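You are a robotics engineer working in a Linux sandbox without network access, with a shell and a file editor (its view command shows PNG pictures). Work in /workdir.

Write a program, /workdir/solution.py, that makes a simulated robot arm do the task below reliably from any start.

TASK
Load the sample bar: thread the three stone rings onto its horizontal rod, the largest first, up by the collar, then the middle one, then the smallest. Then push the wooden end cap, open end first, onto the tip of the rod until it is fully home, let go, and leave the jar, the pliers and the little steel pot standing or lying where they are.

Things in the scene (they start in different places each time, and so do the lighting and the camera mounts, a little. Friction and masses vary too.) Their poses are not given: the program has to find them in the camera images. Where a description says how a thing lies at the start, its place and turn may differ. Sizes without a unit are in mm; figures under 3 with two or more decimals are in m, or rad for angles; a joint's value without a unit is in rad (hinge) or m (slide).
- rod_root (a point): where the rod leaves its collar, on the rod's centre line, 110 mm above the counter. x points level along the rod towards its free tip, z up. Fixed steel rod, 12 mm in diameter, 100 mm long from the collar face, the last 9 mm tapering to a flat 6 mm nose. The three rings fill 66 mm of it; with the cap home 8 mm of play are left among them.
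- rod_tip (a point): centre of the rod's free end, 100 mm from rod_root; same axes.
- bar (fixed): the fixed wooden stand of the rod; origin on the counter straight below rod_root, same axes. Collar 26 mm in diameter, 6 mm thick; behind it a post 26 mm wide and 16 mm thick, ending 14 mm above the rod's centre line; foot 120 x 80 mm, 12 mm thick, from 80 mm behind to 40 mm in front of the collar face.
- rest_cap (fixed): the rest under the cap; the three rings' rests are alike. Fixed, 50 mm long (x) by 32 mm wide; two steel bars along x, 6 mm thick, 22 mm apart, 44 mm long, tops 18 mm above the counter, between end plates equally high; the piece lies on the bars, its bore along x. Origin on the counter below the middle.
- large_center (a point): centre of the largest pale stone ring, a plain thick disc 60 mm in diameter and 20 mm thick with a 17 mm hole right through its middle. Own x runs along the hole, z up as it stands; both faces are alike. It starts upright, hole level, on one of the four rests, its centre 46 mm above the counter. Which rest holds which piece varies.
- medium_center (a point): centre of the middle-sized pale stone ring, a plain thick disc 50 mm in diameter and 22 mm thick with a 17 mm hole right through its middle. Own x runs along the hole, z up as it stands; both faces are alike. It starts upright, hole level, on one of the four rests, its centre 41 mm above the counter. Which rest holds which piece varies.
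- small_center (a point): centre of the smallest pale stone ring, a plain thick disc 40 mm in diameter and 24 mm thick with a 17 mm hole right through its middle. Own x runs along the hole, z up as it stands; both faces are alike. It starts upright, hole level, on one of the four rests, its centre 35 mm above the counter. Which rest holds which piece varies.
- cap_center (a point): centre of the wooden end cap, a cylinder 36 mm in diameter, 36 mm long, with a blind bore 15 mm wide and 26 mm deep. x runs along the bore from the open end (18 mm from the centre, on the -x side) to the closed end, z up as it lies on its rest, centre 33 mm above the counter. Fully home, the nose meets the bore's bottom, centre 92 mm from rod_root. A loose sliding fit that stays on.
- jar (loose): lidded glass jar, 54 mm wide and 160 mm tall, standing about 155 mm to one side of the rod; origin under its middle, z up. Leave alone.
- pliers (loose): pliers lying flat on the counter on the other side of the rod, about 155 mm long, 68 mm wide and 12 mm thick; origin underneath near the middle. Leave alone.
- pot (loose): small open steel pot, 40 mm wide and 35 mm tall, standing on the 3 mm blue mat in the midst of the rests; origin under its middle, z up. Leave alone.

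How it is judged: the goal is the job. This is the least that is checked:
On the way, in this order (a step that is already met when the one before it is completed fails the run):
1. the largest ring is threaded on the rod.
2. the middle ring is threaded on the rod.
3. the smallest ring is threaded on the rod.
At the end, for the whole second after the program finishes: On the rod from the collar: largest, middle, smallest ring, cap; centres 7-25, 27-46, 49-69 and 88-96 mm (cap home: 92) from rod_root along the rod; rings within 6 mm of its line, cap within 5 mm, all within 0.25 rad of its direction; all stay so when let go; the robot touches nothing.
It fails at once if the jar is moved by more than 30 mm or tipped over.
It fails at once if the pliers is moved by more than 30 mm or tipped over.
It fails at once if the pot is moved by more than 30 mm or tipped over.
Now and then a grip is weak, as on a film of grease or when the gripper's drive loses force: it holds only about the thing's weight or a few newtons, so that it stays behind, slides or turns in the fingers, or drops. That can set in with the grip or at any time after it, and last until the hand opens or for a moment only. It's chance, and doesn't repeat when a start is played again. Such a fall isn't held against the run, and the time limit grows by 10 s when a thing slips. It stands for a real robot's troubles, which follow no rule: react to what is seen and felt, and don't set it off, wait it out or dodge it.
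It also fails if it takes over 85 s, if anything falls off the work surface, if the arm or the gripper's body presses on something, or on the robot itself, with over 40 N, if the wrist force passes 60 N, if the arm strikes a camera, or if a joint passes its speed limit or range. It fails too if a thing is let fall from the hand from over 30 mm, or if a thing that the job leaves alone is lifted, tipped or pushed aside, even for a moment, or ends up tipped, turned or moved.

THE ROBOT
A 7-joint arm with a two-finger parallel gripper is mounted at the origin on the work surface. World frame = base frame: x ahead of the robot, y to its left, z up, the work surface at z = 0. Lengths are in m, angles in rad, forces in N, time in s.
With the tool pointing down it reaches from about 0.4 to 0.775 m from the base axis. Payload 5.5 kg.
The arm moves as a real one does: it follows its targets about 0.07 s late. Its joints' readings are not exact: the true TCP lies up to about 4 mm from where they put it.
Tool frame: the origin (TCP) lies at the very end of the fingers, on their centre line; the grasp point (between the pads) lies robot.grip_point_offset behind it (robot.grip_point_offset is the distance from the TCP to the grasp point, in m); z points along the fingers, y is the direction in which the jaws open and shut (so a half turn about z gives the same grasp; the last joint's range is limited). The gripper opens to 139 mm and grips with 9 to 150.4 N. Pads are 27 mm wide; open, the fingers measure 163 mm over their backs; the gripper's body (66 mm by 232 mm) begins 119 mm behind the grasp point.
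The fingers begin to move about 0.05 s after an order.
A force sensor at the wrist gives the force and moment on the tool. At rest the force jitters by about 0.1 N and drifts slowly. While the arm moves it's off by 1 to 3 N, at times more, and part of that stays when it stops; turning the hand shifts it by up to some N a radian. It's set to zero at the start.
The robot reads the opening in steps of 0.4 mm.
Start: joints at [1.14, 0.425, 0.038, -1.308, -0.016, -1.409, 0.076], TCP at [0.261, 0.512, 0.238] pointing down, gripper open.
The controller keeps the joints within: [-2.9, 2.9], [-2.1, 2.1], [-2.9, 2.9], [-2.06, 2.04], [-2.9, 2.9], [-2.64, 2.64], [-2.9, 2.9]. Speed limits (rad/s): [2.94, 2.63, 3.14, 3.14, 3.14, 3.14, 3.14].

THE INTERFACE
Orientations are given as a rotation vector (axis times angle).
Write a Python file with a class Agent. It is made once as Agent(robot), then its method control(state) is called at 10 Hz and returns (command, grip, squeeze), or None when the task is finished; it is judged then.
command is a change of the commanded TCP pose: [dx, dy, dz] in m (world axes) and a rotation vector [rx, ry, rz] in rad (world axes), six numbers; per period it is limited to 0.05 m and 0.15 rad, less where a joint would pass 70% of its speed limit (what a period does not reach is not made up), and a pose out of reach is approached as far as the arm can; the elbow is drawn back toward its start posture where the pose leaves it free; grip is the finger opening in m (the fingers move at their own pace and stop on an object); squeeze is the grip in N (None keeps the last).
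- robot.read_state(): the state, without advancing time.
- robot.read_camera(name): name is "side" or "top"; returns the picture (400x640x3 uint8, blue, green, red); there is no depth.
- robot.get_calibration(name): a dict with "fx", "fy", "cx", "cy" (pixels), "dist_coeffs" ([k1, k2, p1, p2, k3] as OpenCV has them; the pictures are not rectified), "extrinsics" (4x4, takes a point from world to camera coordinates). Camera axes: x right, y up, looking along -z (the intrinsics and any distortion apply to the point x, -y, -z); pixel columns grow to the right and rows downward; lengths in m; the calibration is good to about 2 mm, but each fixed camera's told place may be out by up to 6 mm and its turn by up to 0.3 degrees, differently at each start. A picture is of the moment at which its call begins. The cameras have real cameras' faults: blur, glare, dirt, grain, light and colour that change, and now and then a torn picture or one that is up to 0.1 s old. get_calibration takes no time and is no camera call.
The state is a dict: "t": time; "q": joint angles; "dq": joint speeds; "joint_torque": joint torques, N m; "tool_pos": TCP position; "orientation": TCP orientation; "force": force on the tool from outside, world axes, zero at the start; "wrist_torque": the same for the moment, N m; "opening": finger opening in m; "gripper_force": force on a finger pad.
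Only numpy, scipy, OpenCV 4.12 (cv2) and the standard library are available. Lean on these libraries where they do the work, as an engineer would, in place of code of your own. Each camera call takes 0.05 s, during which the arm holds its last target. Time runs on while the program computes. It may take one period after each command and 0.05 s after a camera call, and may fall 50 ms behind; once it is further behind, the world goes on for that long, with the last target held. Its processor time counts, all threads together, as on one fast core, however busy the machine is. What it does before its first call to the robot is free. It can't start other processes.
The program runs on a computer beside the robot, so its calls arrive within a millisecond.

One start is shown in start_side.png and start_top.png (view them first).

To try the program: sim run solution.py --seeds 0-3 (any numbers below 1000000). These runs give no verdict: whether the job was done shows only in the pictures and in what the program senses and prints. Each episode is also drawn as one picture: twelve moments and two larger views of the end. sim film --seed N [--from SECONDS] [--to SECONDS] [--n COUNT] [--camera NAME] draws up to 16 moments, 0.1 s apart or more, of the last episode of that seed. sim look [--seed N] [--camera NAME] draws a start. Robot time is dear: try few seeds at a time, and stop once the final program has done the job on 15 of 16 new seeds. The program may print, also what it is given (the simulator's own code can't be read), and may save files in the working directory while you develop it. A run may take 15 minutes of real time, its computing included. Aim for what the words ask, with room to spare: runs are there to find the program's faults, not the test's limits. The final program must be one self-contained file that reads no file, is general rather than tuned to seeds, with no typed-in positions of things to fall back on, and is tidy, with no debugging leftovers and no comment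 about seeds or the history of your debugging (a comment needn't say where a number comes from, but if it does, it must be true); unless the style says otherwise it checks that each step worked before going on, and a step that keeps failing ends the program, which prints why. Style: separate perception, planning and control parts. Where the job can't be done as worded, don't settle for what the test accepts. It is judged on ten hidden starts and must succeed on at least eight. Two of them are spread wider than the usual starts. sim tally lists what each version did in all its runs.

View /workdir/start_side.png

View /workdir/start_top.png

```bash
cd /workdir; ls -la; sim --help; sim run --help; sim look --help; sim film --help; nproc; python3 -c "import numpy, scipy, cv2; print(numpy.__version__, scipy.__version__, cv2.__version__)"
```

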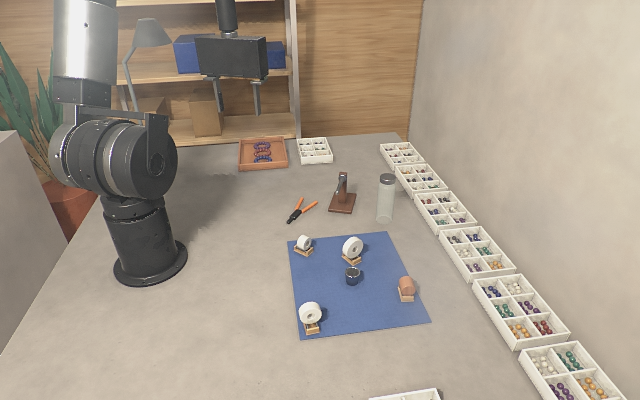

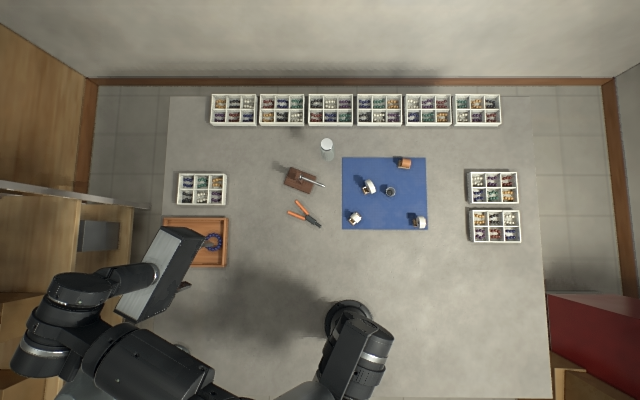

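```text
total 628
drwxr-xr-x  3 agent agent   4096 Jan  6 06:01 .
drwxr-xr-x 23 root  root    4096 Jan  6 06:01 ..
drwxr-xr-x  2 agent agent   4096 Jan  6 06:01 pics
-rw-r--r--  1 agent agent 337008 Jan  1  1970 start_side.png
-rw-r--r--  1 agent agent 287994 Jan  1  1970 start_top.png
usage: sim [-h] {run,look,film,tally} ...

positional arguments:
  {run,look,film,tally}

options:
  -h, --help            show this help message and exit
usage: sim run [-h] [--seeds SEEDS] [--film] program

positional arguments:
  program

options:
  -h, --help     show this help message and exit
  --seeds SEEDS
  --film
usage: sim look [-h] [--seed SEED] [--camera CAMERA]

options:
  -h, --help       show this help message and exit
  --seed SEED
  --camera CAMERA
usage: sim film [-h] [--seed SEED] [--from START] [--to STOP] [--n N]
                [--camera CAMERA]

options:
  -h, --help       show this help message and exit
  --seed SEED
  --from START
  --to STOP
  --n N
  --camera CAMERA
4
2.3.5 1.16.1 4.12.0
```

```bash
cd /workdir; mkdir -p data; cat > grab.py <<'E'
import numpy as np, cv2, pickle, time, os
class Agent:
    def __init__(s, robot):
        s.r=robot
        print([a for a in dir(robot) if not a.startswith('_')], robot.grip_point_offset)
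    def control(s, st):
        d={'st':st}
        for c in('side','top'):
            d['cal_'+c]=s.r.get_calibration(c)
            d[c]=[s.r.read_camera(c) for i in range(5)]
        n=len(os.listdir('/workdir/data'))
        pickle.dump(d,open('/workdir/data/g%d_%d.pkl'%(n,int(d['top'][0].sum())%1000),'wb'))
        print(st, d['cal_side'], d['cal_top'])
        return None
E
time sim run grab.py --seeds 0-0; ls data pics; sim tally; time sim look --seed 1
```

```text
seed 0: ran (1.8 s)
  peaks (forces smoothed over 0.04 s; joint_speed as a share of its limit): {'wrist_N': 0.06, 'joint_speed': 0.0}
  printed:
    ['IKError', 'get_calibration', 'grip_point_offset', 'read_camera', 'read_state'] 0.0115
    {'t': 0.0, 'q': array([ 1.13959472,  0.42478061,  0.03768106, -1.30832136, -0.01553253,
           -1.40881971,  0.07641031]), 'dq': array([-0.0030153 , -0.00127702, -0.00239951, -0.00041418,  0.00146118,
            0.00532696,  0.00054114]), 'joint_torque': array([-2.28132134e-02, -7.25954210e+01, -3.11435673e+00,  2.86812477e+01,
           -1.87781186e+00,  7.23549968e-03,  1.76288178e-02]), 'tool_pos': array([0.26070295, 0.51248408, 0.23847436]), 'orientation': array([-2.67814933e+00, -1.64203386e+00,  2.35806829e-04]), 'force': array([0., 0., 0.]), 'wrist_torque': array([-0.00172556, -0.00111616, -0.00259552]), 'gripper_force': 0.0, 'opening': 0.138688} {'fx': 385.92777777777775, 'fy': 385.7611111111111, 'cx': 319.6722222222222, 'cy': 204.13333333333333, 'dist_coeffs': array([-7.390e-03, -5.318e-02, -5.800e-04,  2.000e-05,  3.621e-02]), 'extrinsics': array([[ 0.98679602, -0.16177956,  0.00781011, -0.49303261],
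           [ 0.07803968,  0.51716038,  0.85232326, -0.14249992],
           [-0.14192756, -0.8404597 ,  0.52295703, -1.07290573],
           [ 0.        ,  0.        ,  0.        ,  1.        ]])} {'fx': 289.35, 'fy': 289.35, 'cx': 334.2444444444444, 'cy': 202.59444444444443, 'dist_coeffs': array([0., 0., 0., 0., 0.]), 'extrinsics': array([[-0.0073235 , -0.99997144,  0.00186603,  0.0521187 ],
           [ 0.989979  , -0.00698713,  0.14104171, -0.51252051],
           [-0.14102464,  0.00288025,  0.9900019 , -1.16017778],
           [ 0.        ,  0.        ,  0.        ,  1.        ]])}
1 run
data:
g0_93.pkl

pics:
version 1, grab.py: 1 runs, on seeds 0; peak wrist force 0 N, highest fall 0 mm, largest shift of a thing to be left alone 0 mm
The program as it stands hasn't run.
picture: /workdir/pics/look_1.png

real	0m15.085s
user	0m0.051s
sys	0m0.012s

real	0m8.748s
user	0m0.054s
sys	0m0.015s
```

```bash
cd /workdir; sed -i '/print(/d' grab.py; for s in 1 2 3 4 5 6 7 8 9 10 11; do sim run grab.py --seeds $s-$s | head -1; done; ls data pics
cat > view.py <<'E'
import pickle,glob,cv2,numpy as np
def load():
    fs=sorted(glob.glob('data/g*.pkl'),key=lambda f:int(f.split('/g')[1].split('_')[0]))
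    return [pickle.load(open(f,'rb')) for f in fs]
if __name__=='__main__':
    D=load()
    for c,sl in(('top',(slice(110,270),slice(220,470))),('side',(slice(150,370),slice(230,480)))):
        ims=[cv2.resize(d[c][0][sl],None,fx=2,fy=2,interpolation=cv2.INTER_CUBIC) for d in D[:12]]
        cv2.imwrite('m_%s.png'%c,np.vstack([np.hstack(ims[i:i+4]) for i in range(0,12,4)]))
    for d in D:
        for c in('side','top'):
            E=d['cal_'+c]['extrinsics'];print(c,(-E[:3,:3].T@E[:3,3]).round(3),round(d['cal_'+c]['fx'],1),end=' ')
        print()
E
python3 view.py
```

View /workdir/m_top.png

View /workdir/m_side.png

```text
seed 1: ran (1.8 s)
seed 2: ran (1.8 s)
seed 3: ran (1.8 s)
seed 4: ran (1.8 s)
seed 5: ran (1.8 s)
seed 6: ran (1.8 s)
seed 7: ran (1.8 s)
seed 8: ran (1.8 s)
seed 9: ran (1.8 s)
seed 10: ran (1.8 s)
seed 11: ran (1.8 s)
data:
g0_93.pkl
g10_520.pkl
g11_684.pkl
g1_827.pkl
g2_623.pkl
g3_227.pkl
g4_162.pkl
g5_959.pkl
g6_48.pkl
g7_785.pkl
g8_476.pkl
g9_868.pkl

pics:
look_1.png
side [ 0.345 -0.908  0.686] 385.9 top [0.344 0.052 1.221] 289.4 
side [ 0.345 -0.893  0.701] 385.9 top [0.327 0.062 1.242] 289.4 
side [ 0.341 -0.89   0.723] 385.9 top [0.338 0.079 1.247] 289.4 
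side [ 0.325 -0.884  0.687] 385.9 top [0.351 0.063 1.248] 289.4 
side [ 0.361 -0.921  0.715] 385.9 top [0.328 0.049 1.245] 289.4 
side [ 0.328 -0.897  0.706] 385.9 top [0.337 0.074 1.233] 289.4 
side [ 0.346 -0.907  0.7  ] 385.9 top [0.364 0.048 1.235] 289.4 
side [ 0.327 -0.912  0.707] 385.9 top [0.323 0.053 1.226] 289.4 
side [ 0.36  -0.906  0.725] 385.9 top [0.359 0.071 1.238] 289.4 
side [ 0.358 -0.891  0.709] 385.9 top [0.337 0.062 1.247] 289.4 
side [ 0.362 -0.889  0.725] 385.9 top [0.363 0.053 1.252] 289.4 
side [ 0.352 -0.91   0.729] 385.9 top [0.334 0.054 1.252] 289.4
```

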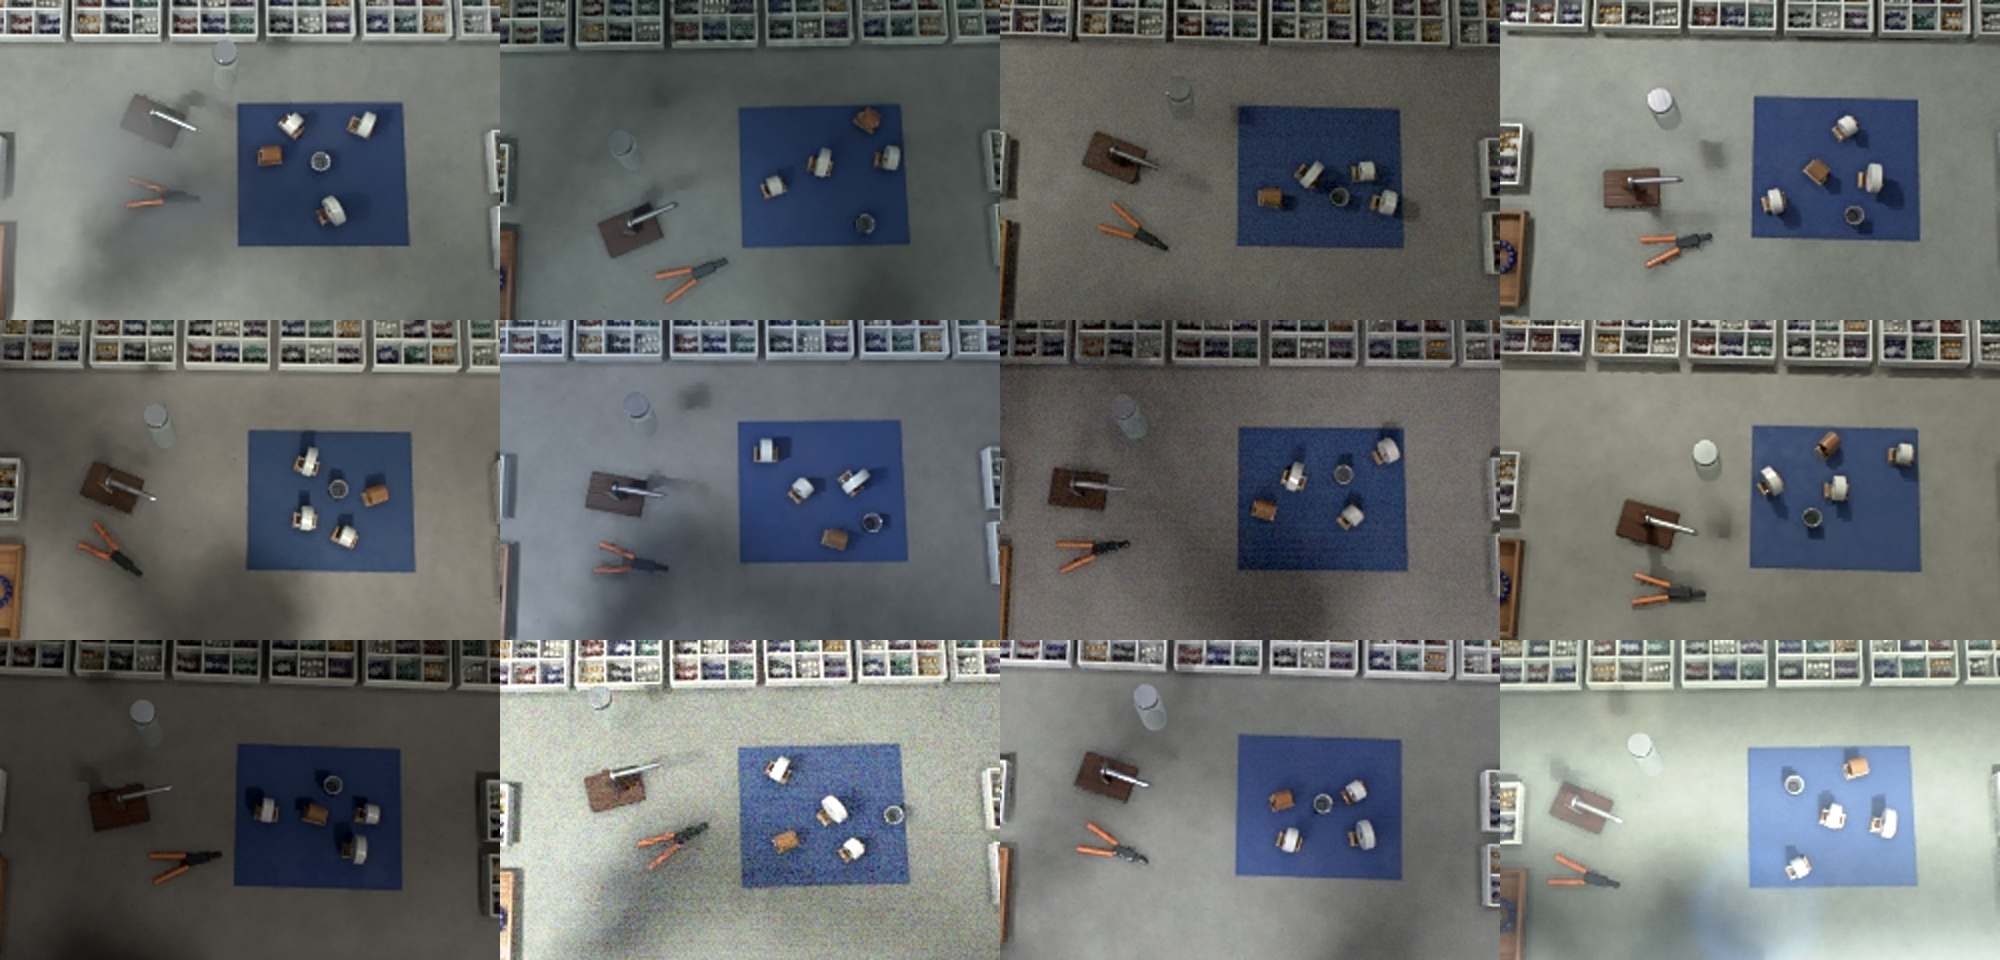

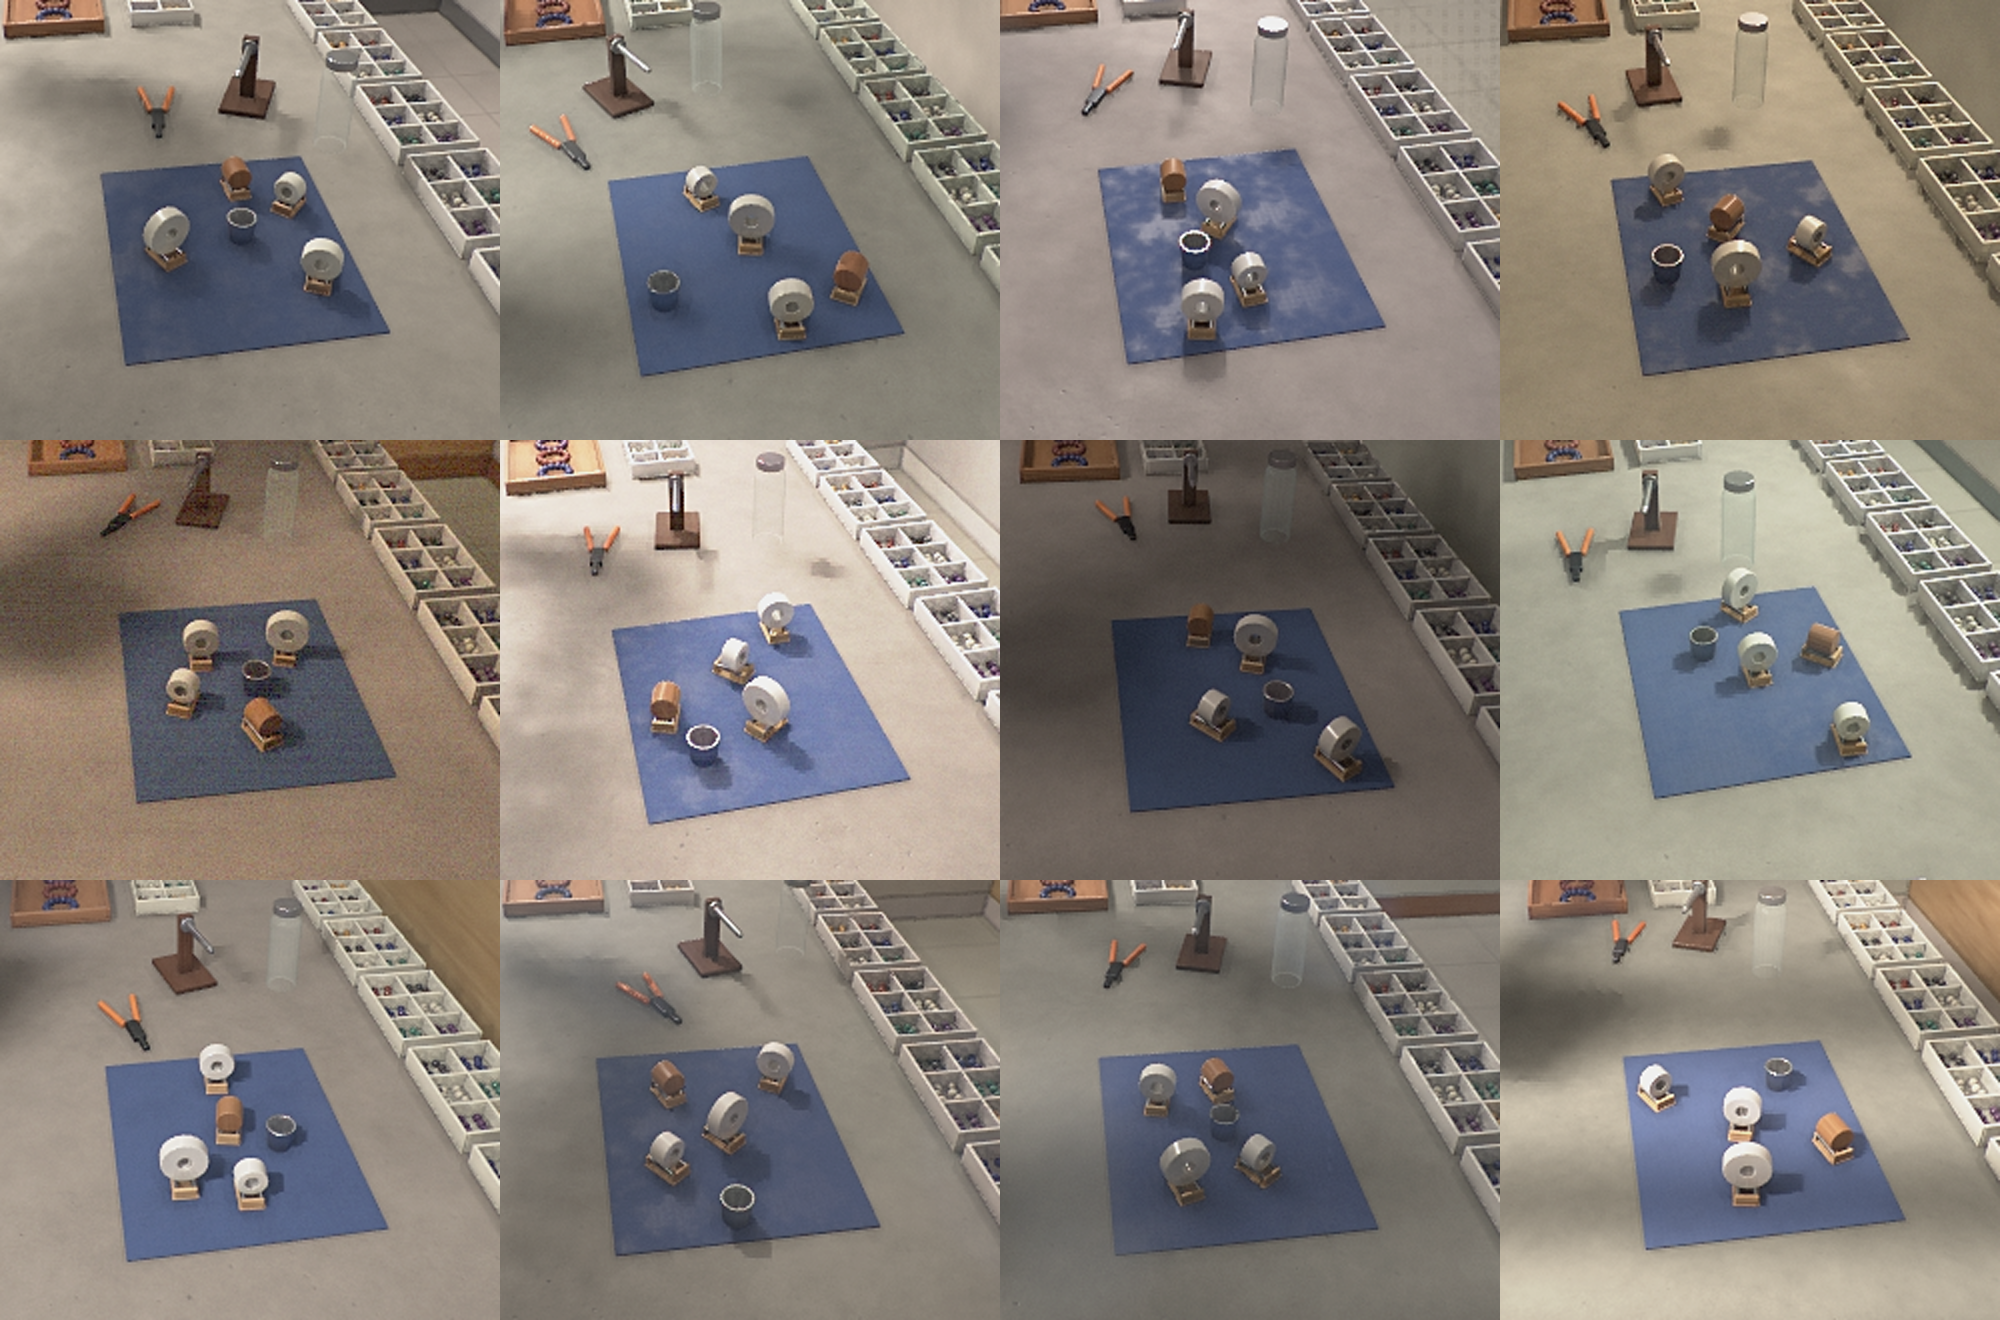

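```bash
cd /workdir; cat > z.py <<'E'
from view import *
D=load()
rows=[]
for i in (3,7):
    d=D[i]
    s=np.mean(d['side'],0).astype('uint8');t=np.mean(d['top'],0).astype('uint8')
    a=cv2.resize(s[150:340,260:450],None,fx=5,fy=5,interpolation=cv2.INTER_CUBIC)
    b=cv2.resize(t[100:290,250:440],None,fx=5,fy=5,interpolation=cv2.INTER_CUBIC)
    rows.append(np.hstack([a,b]))
cv2.imwrite('z.png',np.vstack(rows))
for d in D:
  print([ [round(float(np.abs(f.astype(int)-d[c][0]).mean()),1) for f in d[c][1:]] for c in('side','top')],[ [round(float(f.mean()),1) for f in d[c]] for c in('side','top')])
E
python3 z.py
```

View /workdir/z.png

```text
[[1.2, 1.2, 1.2, 1.6], [2.0, 6.6, 6.7, 5.3]] [[121.0, 121.0, 121.0, 121.0, 119.9], [107.0, 105.0, 100.4, 100.3, 101.7]]
[[14.1, 13.2, 14.1, 13.8], [0.9, 3.3, 0.6, 0.5]] [[133.8, 147.8, 146.9, 147.9, 147.6], [77.6, 78.4, 74.3, 77.4, 77.6]]
[[1.8, 1.3, 1.2, 1.3], [4.7, 4.2, 4.6, 4.7]] [[112.6, 111.2, 112.6, 112.6, 112.6], [61.1, 61.3, 61.5, 60.7, 60.2]]
[[6.9, 11.3, 7.1, 6.8], [2.0, 1.5, 2.0, 1.9]] [[108.5, 115.2, 97.4, 115.4, 115.1], [91.9, 93.2, 92.0, 93.3, 93.1]]
[[7.3, 26.9, 6.9, 9.9], [6.7, 3.6, 6.7, 6.2]] [[106.5, 106.8, 132.7, 106.7, 113.2], [86.1, 81.3, 83.9, 80.3, 81.7]]
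[[3.0, 2.9, 2.9, 13.5], [5.5, 5.5, 5.5, 5.5]] [[161.9, 162.3, 161.9, 162.0, 148.7], [89.7, 95.1, 95.1, 95.1, 95.1]]
[[4.9, 14.3, 7.5, 6.1], [6.1, 5.5, 6.0, 5.9]] [[91.5, 91.4, 105.7, 84.2, 90.9], [76.0, 75.7, 78.2, 74.6, 75.4]]
[[5.3, 14.8, 5.1, 8.4], [1.0, 3.3, 2.6, 4.1]] [[132.8, 137.8, 147.5, 137.7, 124.4], [92.0, 91.8, 95.3, 94.6, 87.9]]
[[5.1, 4.2, 11.3, 1.4], [5.2, 3.0, 4.6, 4.8]] [[125.9, 120.8, 121.8, 137.1, 125.9], [38.9, 37.1, 38.2, 38.5, 38.0]]
[[6.0, 15.2, 1.2, 10.2], [10.1, 10.2, 9.8, 9.8]] [[112.1, 118.1, 127.3, 112.0, 122.2], [145.8, 142.8, 142.4, 144.9, 146.1]]
[[15.7, 6.0, 2.9, 10.8], [3.8, 3.8, 2.5, 3.8]] [[113.4, 97.7, 113.1, 113.4, 118.8], [107.7, 111.2, 111.2, 105.8, 111.2]]
[[24.3, 19.2, 11.4, 31.0], [33.0, 18.8, 30.2, 30.8]] [[137.1, 147.8, 147.0, 148.0, 150.8], [162.4, 167.9, 160.4, 170.2, 165.3]]
```

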